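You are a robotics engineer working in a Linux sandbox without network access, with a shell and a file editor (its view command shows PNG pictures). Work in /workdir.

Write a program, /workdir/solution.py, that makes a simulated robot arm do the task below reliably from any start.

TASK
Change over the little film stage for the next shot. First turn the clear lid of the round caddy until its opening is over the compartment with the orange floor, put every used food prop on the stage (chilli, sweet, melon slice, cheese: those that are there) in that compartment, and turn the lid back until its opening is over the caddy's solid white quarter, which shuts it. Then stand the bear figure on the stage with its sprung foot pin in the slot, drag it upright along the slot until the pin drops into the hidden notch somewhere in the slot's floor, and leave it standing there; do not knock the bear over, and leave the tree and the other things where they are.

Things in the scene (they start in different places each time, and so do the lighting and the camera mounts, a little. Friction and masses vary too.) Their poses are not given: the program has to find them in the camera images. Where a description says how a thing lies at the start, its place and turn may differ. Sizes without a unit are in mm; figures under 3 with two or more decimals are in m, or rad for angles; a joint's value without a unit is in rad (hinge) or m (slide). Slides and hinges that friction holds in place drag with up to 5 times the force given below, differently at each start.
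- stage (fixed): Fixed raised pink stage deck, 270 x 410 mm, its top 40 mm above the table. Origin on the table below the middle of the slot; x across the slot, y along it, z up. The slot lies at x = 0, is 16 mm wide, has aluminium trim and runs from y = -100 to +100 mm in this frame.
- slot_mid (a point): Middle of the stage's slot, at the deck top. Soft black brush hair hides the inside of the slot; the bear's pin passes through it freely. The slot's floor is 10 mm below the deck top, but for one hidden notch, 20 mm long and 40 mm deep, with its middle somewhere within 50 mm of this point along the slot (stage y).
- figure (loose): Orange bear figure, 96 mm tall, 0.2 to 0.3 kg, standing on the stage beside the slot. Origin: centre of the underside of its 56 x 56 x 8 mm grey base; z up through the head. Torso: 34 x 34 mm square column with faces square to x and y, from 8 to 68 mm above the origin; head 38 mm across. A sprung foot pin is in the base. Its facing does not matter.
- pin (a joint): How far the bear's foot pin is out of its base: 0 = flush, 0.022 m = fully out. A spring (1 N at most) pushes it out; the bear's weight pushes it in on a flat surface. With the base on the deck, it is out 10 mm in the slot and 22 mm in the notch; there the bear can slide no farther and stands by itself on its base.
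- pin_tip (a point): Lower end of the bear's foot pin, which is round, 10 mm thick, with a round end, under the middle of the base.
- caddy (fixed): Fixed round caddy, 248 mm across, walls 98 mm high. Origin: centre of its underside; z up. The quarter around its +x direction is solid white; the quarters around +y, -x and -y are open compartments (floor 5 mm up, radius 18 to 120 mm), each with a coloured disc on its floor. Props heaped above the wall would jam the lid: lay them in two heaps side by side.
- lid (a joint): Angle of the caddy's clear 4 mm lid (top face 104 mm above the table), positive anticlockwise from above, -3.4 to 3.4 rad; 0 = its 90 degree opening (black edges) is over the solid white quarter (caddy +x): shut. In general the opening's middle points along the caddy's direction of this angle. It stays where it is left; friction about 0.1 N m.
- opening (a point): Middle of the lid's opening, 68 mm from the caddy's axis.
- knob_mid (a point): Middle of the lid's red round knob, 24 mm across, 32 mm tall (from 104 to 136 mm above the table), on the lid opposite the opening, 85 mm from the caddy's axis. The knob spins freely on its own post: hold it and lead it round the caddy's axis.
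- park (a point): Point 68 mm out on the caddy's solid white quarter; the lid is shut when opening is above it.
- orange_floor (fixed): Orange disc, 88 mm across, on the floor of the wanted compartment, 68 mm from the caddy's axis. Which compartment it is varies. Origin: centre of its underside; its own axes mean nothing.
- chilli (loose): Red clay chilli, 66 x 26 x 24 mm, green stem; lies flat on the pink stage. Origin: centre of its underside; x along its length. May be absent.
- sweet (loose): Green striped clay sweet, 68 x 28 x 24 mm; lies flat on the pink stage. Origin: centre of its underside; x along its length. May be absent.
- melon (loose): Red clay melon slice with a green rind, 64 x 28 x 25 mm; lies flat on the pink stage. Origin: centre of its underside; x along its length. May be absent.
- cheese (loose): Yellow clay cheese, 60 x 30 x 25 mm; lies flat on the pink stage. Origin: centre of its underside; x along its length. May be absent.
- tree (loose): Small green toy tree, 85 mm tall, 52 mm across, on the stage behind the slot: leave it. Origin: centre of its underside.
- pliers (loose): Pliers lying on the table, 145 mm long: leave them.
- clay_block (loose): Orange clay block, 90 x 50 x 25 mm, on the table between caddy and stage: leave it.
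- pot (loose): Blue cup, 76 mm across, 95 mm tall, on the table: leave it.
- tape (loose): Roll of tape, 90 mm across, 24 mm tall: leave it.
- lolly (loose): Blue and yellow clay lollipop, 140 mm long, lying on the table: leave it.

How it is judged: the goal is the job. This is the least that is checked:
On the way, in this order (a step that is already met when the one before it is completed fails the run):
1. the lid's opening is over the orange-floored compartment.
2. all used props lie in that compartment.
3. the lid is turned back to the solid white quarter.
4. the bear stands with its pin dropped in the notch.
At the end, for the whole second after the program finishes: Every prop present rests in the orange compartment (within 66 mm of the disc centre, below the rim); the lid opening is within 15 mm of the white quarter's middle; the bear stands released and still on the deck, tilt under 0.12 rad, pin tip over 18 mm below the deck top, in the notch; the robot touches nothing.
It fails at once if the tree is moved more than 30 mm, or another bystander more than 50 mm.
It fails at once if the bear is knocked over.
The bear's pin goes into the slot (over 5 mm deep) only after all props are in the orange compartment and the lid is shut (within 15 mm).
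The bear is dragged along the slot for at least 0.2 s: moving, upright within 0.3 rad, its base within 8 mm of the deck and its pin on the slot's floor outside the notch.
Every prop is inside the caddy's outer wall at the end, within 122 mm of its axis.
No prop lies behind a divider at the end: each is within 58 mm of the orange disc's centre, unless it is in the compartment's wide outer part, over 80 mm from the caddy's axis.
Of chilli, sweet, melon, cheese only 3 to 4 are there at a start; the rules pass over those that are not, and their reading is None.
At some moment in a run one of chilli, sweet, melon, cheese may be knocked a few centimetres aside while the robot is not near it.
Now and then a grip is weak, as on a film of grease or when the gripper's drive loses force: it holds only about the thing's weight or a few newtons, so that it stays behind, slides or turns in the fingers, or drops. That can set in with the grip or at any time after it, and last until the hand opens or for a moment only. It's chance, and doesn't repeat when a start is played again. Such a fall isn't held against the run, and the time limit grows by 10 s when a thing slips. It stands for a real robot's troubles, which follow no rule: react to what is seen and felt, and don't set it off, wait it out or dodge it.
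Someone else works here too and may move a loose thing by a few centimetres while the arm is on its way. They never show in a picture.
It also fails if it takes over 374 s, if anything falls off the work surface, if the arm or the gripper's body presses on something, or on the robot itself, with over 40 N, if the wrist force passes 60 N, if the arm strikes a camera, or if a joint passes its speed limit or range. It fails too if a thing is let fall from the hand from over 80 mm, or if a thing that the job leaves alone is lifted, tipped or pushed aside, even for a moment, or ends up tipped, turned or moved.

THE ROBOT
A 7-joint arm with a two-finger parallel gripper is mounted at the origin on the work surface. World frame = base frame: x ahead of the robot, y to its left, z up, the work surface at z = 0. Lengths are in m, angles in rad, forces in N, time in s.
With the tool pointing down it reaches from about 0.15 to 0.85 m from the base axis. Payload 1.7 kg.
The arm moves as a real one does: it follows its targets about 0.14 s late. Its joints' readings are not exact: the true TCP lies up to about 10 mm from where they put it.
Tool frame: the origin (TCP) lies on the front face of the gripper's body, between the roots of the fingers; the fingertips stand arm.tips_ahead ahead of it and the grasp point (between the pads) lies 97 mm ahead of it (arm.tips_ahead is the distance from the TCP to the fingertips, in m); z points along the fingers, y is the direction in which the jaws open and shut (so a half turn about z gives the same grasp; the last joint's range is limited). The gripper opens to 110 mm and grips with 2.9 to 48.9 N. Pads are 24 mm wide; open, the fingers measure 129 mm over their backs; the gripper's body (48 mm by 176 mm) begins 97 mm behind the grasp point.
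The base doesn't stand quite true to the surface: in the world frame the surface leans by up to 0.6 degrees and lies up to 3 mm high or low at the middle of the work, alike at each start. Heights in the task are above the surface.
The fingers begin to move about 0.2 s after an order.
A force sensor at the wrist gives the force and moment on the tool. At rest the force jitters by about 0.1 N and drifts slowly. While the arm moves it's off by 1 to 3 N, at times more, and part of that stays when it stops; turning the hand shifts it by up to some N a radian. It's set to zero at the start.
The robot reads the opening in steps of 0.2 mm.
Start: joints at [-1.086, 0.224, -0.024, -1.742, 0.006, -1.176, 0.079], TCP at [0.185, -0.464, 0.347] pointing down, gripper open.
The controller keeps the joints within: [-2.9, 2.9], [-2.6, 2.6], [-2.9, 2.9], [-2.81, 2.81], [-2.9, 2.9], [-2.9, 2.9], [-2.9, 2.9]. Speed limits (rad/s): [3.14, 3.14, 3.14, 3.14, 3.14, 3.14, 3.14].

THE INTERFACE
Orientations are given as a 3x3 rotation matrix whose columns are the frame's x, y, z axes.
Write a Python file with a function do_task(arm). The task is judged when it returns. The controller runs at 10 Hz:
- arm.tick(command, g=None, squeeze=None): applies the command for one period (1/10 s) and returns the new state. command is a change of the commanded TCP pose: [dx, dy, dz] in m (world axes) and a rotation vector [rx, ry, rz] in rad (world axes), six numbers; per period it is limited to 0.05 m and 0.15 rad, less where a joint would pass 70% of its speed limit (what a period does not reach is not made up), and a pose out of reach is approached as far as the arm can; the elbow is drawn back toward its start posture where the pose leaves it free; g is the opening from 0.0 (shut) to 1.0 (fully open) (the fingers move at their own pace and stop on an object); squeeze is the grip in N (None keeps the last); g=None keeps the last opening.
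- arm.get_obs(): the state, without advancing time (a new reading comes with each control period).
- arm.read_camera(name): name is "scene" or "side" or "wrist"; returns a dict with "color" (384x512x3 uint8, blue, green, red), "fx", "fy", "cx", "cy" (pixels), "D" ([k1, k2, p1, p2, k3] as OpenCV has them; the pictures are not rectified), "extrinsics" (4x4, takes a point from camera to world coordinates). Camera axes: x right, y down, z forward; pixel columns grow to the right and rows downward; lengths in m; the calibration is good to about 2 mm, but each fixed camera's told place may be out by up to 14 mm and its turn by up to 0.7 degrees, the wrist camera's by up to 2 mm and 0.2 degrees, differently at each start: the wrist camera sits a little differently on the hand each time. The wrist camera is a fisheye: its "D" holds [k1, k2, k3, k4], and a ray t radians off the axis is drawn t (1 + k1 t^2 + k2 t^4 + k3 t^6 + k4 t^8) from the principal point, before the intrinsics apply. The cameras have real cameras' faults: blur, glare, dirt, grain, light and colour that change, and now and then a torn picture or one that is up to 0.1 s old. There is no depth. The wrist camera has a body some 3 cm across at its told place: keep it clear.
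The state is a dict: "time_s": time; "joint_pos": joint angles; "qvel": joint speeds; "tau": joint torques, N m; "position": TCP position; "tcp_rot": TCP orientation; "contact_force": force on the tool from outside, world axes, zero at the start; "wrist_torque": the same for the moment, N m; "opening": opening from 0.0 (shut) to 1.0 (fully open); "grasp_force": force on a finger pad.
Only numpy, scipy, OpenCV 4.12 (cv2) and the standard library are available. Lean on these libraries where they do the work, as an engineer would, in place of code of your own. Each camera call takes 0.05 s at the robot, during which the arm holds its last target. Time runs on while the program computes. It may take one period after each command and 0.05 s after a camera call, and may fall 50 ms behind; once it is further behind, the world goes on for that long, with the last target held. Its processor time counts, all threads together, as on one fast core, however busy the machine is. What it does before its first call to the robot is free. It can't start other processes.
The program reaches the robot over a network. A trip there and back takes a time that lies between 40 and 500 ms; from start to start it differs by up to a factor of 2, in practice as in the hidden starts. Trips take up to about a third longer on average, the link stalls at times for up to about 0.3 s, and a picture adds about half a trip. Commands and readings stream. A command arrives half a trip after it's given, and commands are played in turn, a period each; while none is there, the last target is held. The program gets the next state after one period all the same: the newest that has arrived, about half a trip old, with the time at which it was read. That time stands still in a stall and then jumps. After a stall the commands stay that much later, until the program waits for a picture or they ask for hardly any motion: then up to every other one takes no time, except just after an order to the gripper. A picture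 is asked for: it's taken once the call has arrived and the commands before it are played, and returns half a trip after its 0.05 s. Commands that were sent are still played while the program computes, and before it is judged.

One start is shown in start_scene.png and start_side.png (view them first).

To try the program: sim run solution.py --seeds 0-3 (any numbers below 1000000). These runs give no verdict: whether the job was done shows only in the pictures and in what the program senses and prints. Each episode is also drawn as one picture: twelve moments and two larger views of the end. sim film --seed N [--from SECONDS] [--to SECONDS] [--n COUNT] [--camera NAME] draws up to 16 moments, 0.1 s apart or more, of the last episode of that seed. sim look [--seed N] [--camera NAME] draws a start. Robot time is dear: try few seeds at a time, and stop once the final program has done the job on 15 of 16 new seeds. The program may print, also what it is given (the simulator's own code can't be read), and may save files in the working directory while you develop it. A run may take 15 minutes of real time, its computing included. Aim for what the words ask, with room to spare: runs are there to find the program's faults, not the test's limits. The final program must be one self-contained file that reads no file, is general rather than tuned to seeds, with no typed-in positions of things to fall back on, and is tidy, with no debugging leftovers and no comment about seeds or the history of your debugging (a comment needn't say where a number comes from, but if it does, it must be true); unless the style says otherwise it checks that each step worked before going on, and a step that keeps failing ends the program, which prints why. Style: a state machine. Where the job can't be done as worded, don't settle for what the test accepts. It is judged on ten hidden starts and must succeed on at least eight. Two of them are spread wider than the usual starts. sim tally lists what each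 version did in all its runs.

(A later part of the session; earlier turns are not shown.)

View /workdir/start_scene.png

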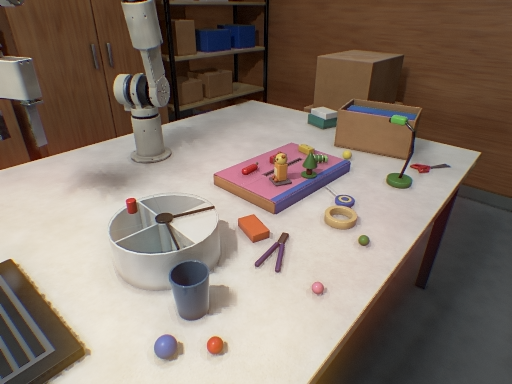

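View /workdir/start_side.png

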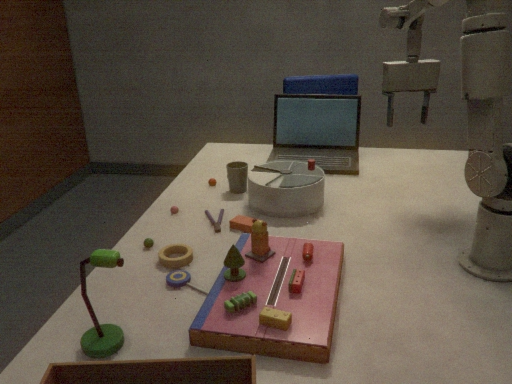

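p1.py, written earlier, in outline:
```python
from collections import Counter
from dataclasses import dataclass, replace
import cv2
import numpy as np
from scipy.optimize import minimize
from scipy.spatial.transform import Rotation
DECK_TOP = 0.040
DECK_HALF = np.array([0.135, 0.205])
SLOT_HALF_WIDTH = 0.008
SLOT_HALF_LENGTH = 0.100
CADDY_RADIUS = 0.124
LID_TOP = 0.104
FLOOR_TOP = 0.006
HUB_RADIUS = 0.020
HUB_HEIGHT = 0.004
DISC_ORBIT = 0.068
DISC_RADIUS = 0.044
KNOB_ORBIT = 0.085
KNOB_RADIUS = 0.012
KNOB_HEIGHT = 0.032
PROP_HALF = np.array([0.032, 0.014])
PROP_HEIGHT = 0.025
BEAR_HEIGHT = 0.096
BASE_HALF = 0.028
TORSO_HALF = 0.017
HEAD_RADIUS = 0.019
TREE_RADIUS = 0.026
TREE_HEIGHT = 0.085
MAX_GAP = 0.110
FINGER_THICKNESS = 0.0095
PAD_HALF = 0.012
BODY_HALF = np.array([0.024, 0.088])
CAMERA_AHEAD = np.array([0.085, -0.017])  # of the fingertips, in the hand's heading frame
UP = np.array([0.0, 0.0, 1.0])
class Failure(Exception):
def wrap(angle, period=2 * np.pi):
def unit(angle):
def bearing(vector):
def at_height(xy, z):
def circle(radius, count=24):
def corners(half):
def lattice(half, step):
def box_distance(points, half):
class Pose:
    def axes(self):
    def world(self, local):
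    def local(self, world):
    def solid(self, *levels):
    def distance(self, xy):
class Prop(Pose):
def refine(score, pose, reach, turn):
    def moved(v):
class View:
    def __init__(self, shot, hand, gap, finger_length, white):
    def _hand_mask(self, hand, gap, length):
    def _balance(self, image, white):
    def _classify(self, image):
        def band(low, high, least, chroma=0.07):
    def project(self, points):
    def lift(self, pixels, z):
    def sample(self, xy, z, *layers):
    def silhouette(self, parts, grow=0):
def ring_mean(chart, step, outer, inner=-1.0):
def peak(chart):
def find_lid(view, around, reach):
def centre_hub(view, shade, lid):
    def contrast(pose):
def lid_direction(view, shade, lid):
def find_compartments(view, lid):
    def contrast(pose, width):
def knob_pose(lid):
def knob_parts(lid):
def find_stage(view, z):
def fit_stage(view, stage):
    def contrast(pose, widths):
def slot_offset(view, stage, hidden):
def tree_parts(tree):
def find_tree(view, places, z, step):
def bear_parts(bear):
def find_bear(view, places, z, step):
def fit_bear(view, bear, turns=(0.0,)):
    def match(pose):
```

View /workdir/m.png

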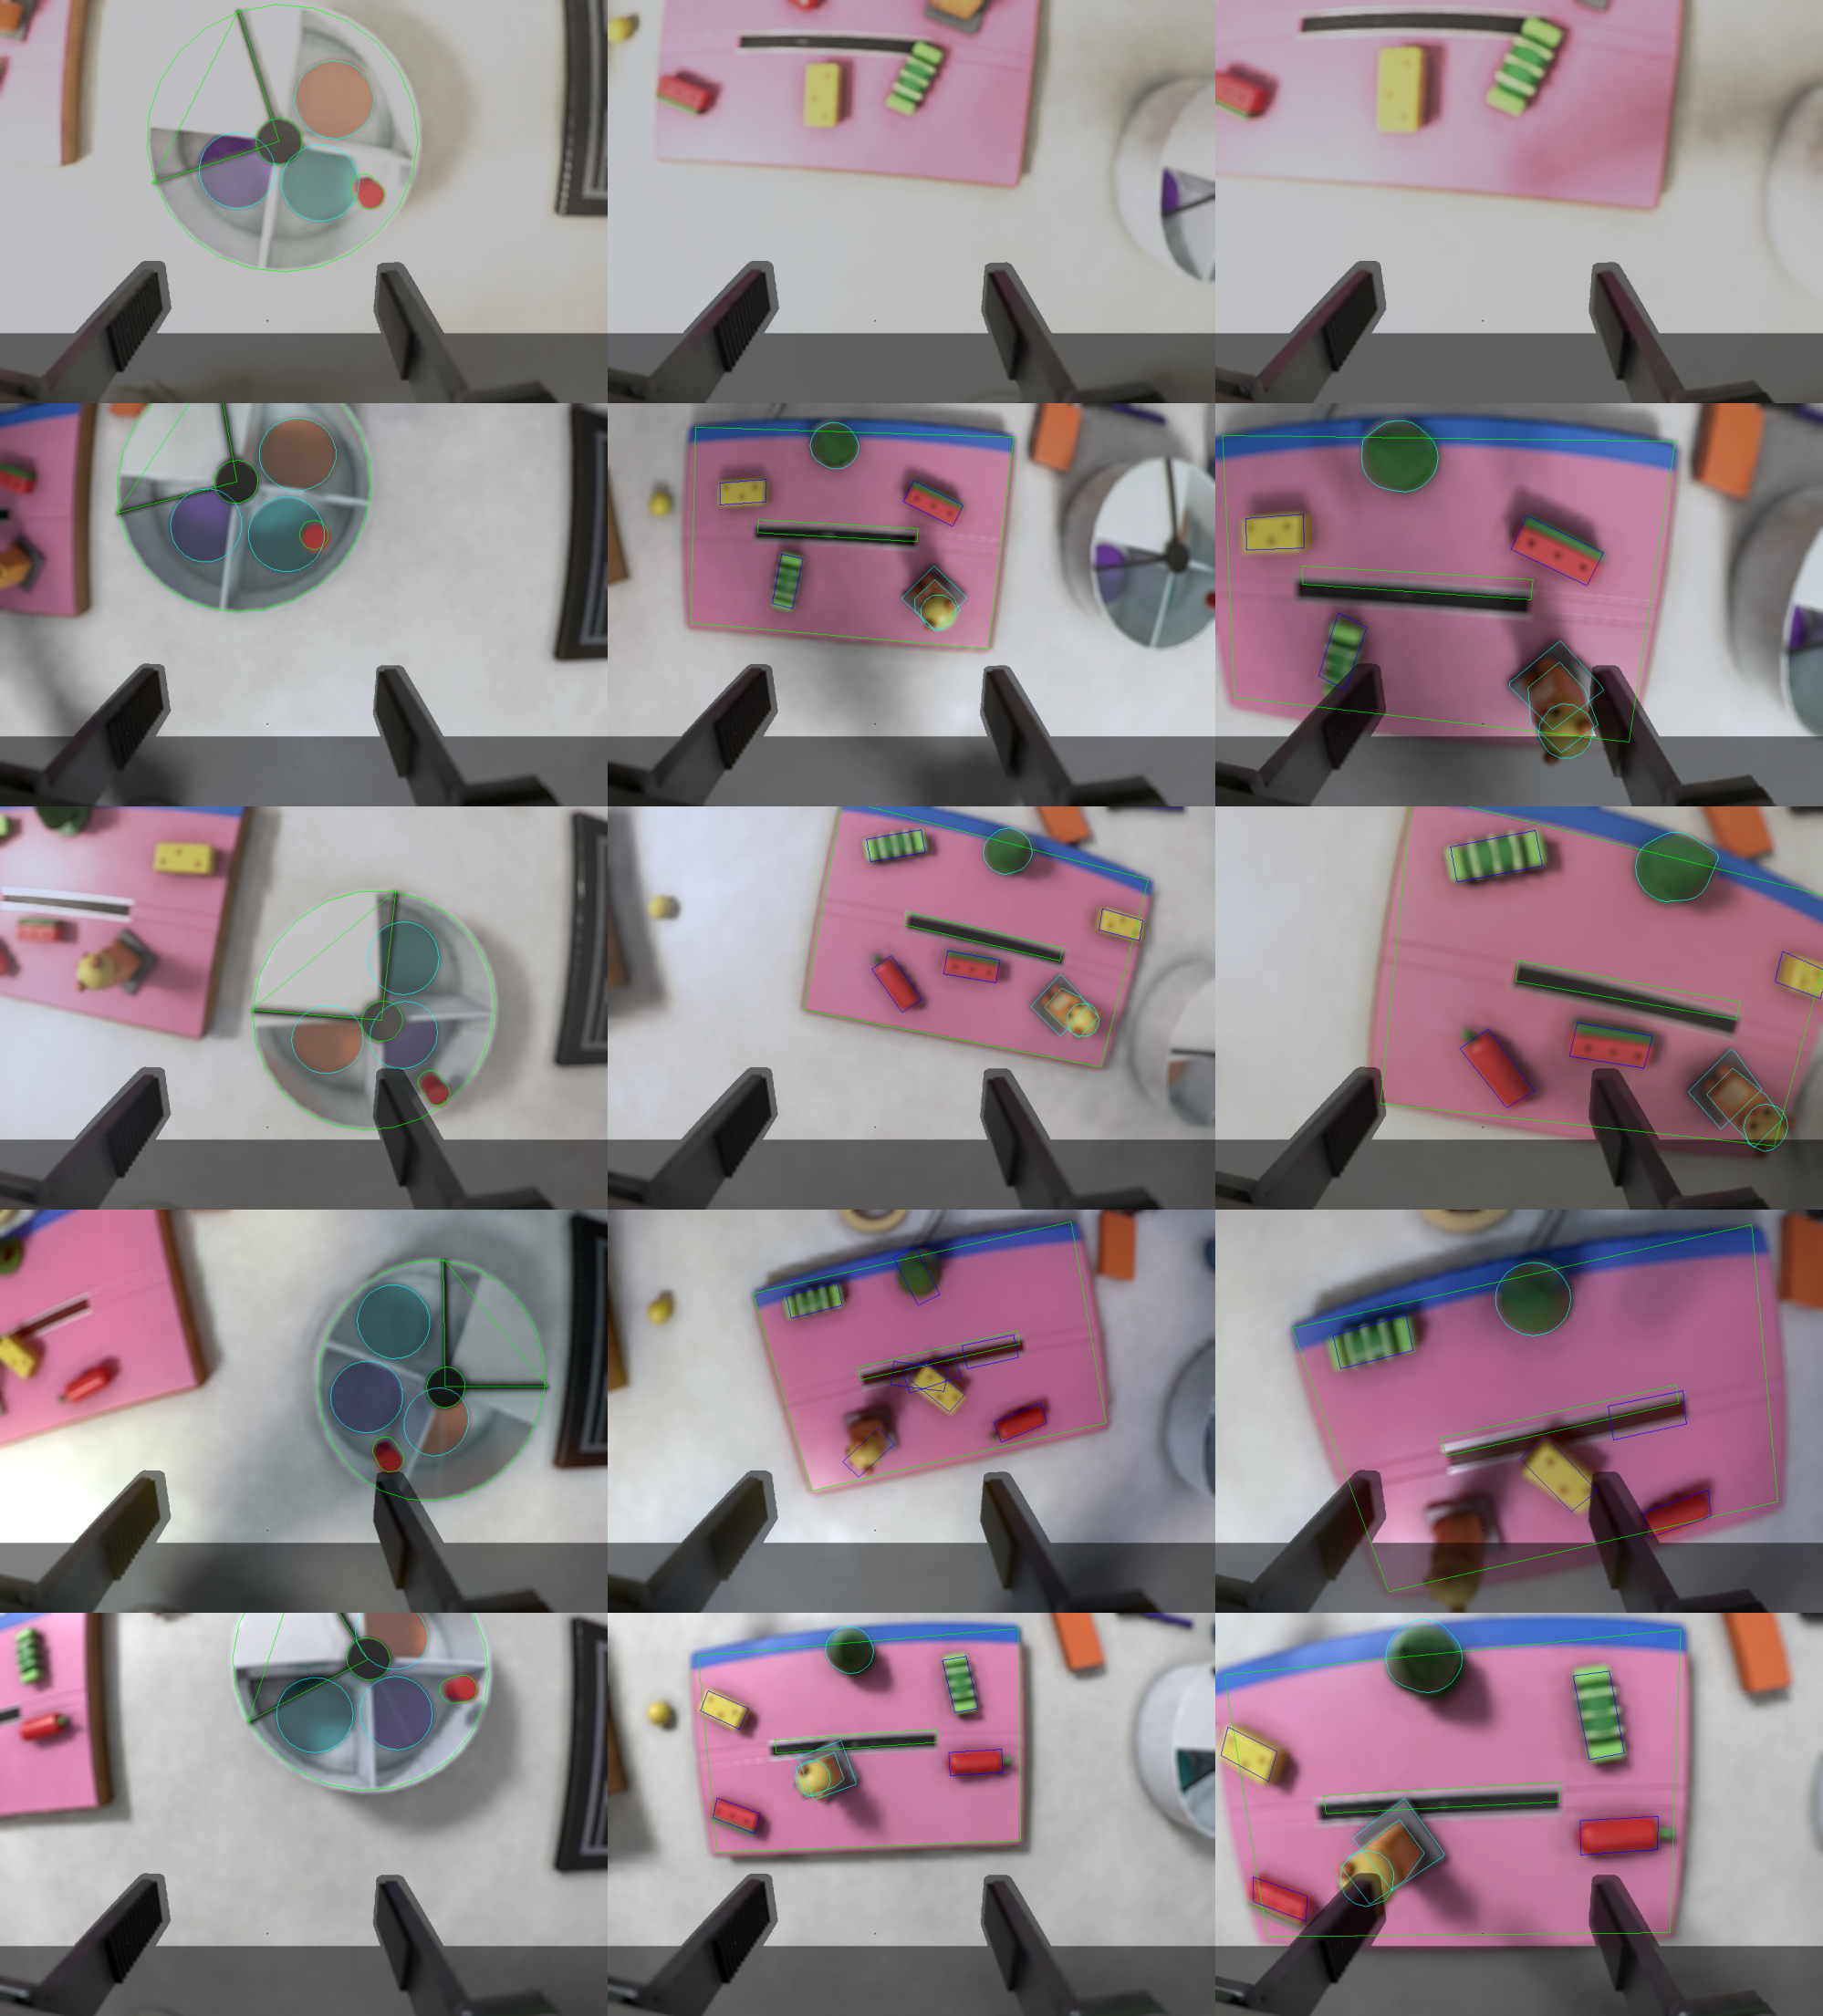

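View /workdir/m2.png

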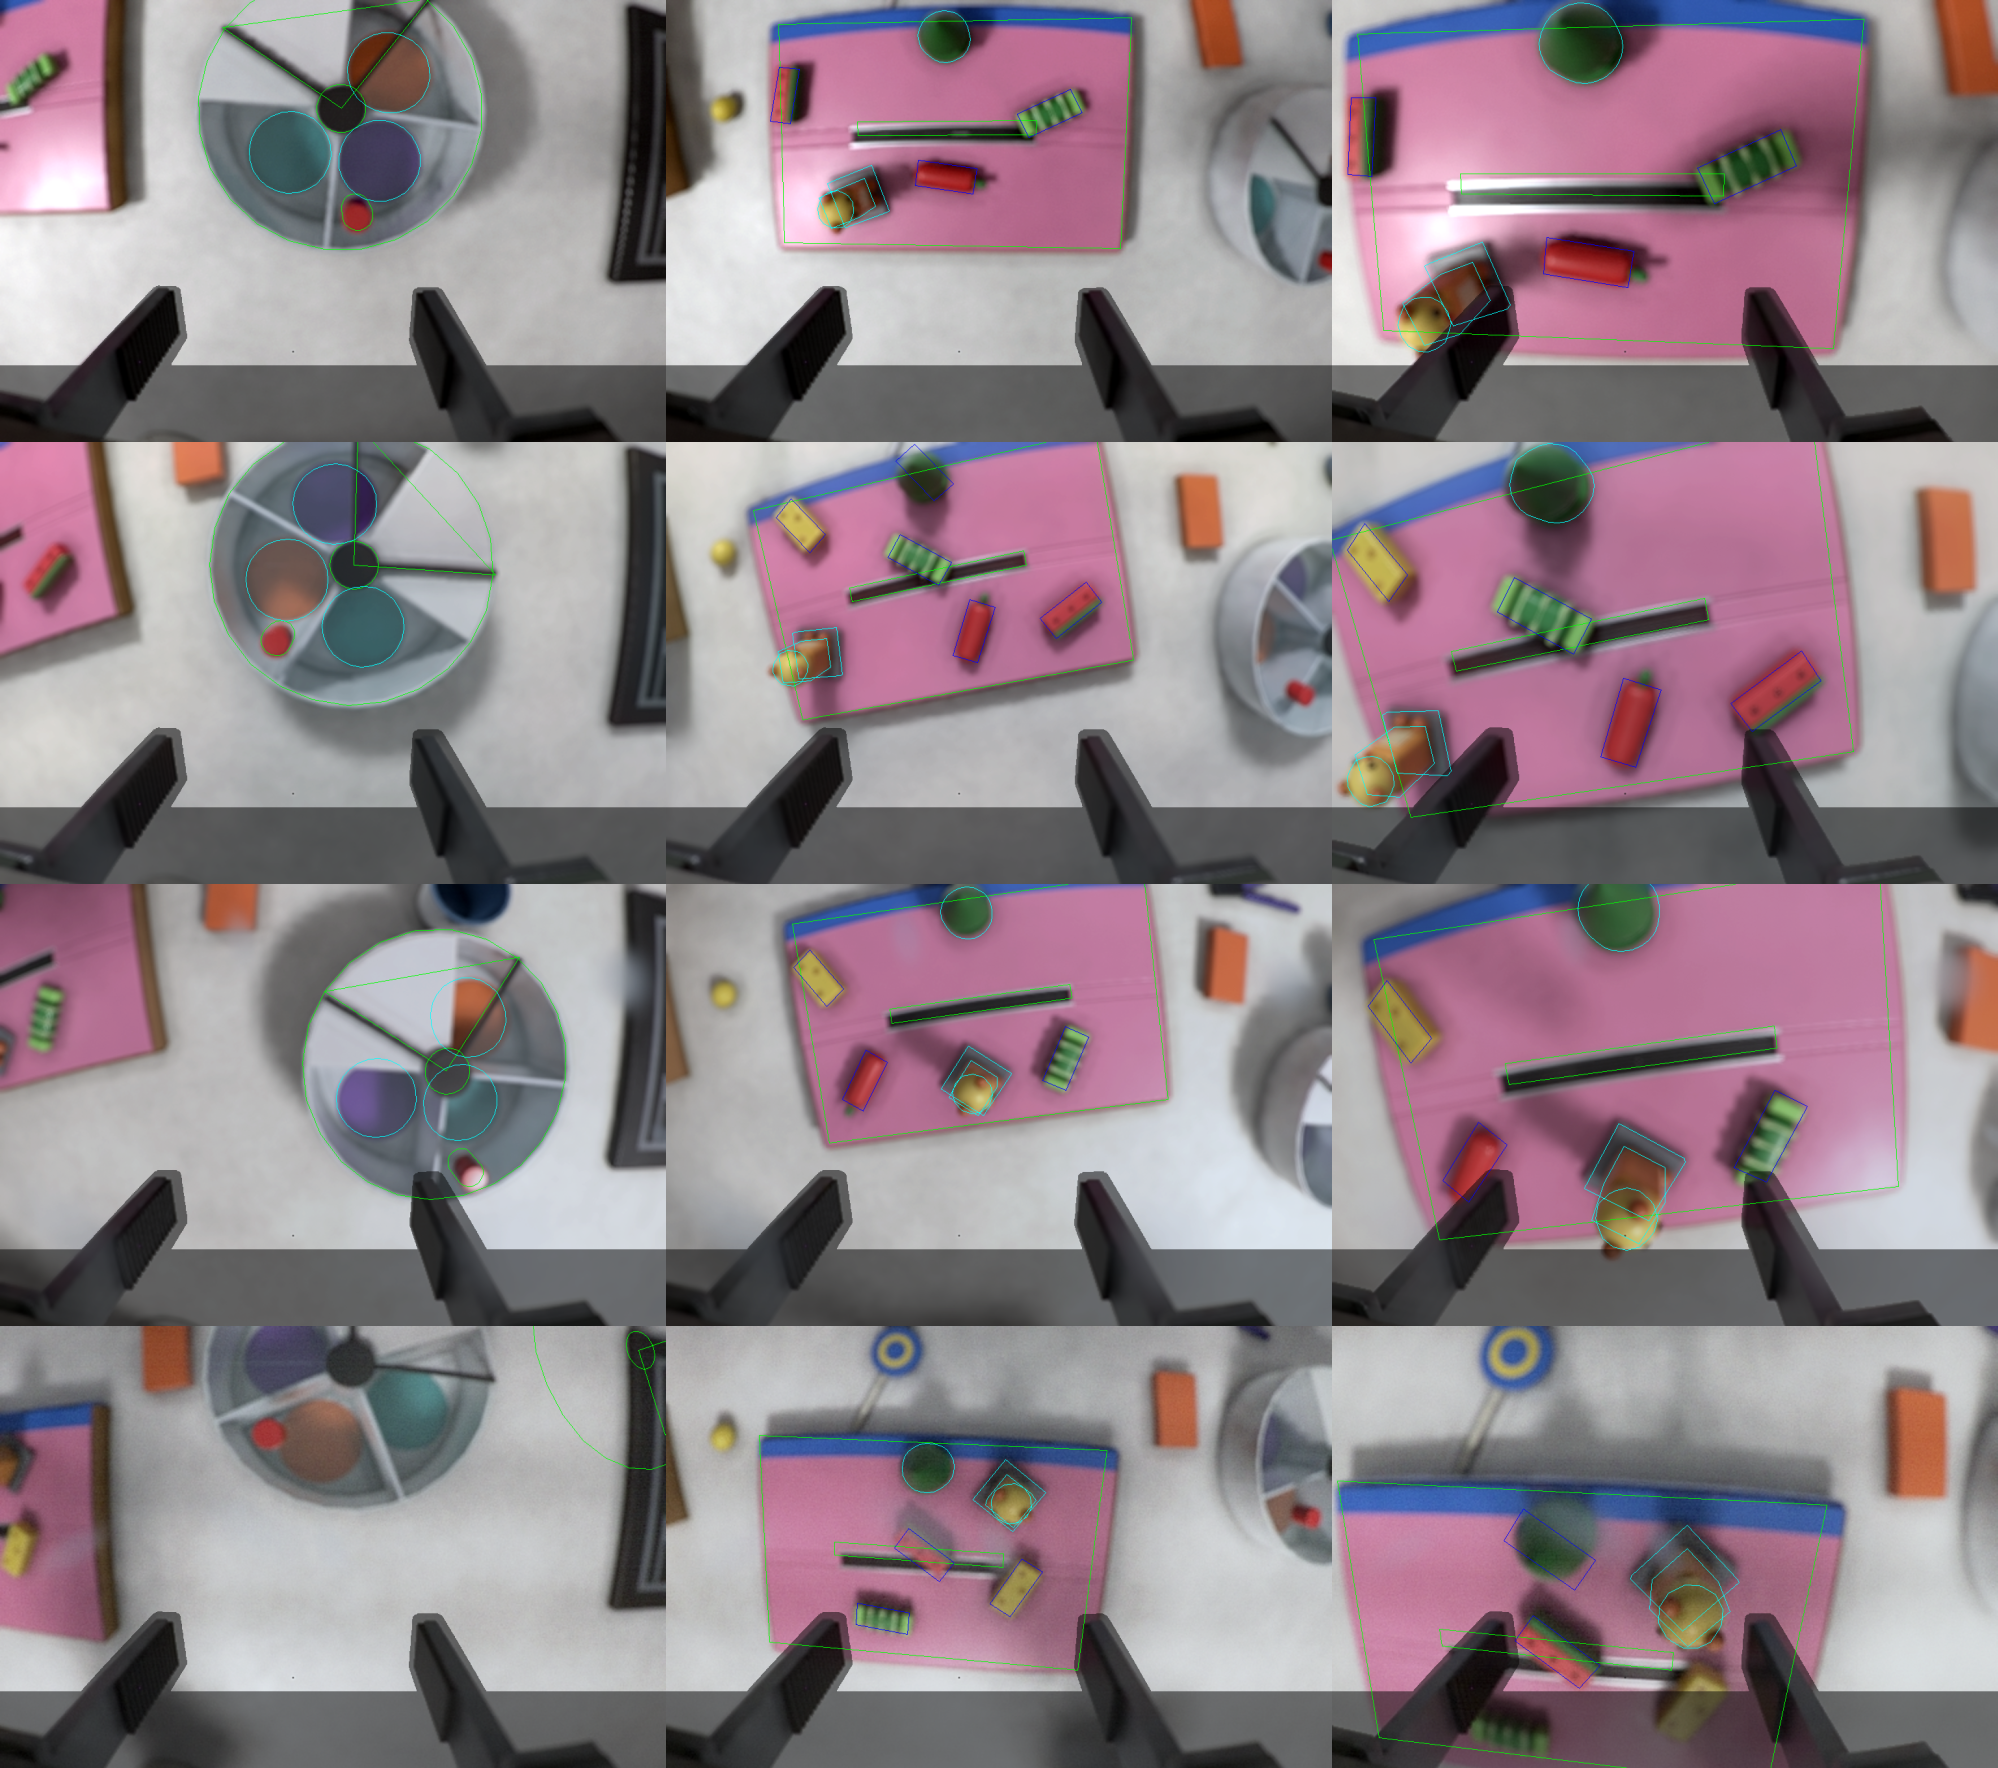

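```bash
cd /workdir; cat > t3.py <<'E'
import pickle,glob
from p1 import *
fs=sorted(glob.glob('d/ex2*'))
ims=[]
for i,k in ((2,3),(2,4),(2,5),(5,3),(7,4),(4,5)):
    o=pickle.load(open(fs[i],'rb'));n,c,s=o[k];R=s['tcp_rot']
    v=View(c,Pose(s['position'][:2],np.arctan2(R[1,0],R[0,0]),s['position'][2]-.1087),s['opening']*.11,.1087,None)
    im=np.clip(c['color']/v.white*220,0,255).astype(np.uint8)
    lab=np.zeros_like(im)
    for m,col in ((v.neutral,(90,90,90)),(v.pink,(200,150,255)),(v.red,(0,0,255)),(v.orange,(0,128,255)),(v.yellow,(0,255,255)),(v.green,(0,200,0)),(v.blue,(255,0,0))): lab[m>.5]=col
    ims.append(np.hstack([im[:330],lab[:330]]))
    if (i,k)==(2,4):
        print(v.white)
        for nm,(x,y) in dict(slot=(330,118),slot2=(230,138),deck=(330,150),chilli=(348,178),torso=(220,180),base=(238,185),tree=(263,52),tree2=(263,62),sh=(275,132)).items(): print(nm,c['color'][y,x])
cv2.imwrite('m.png',np.vstack([np.hstack(ims[i:i+2]) for i in (0,2,4)]))
E
python3 t3.py
```

View /workdir/m.png

```text
[ 85.228874  95.890564 100.64673 ]
slot [11 11 37]
slot2 [10 10 31]
deck [61 49 91]
chilli [12 14 70]
torso [13 22 47]
base [15 16 32]
tree [16 37 23]
tree2 [16 37 30]
sh [ 0  3 25]
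```

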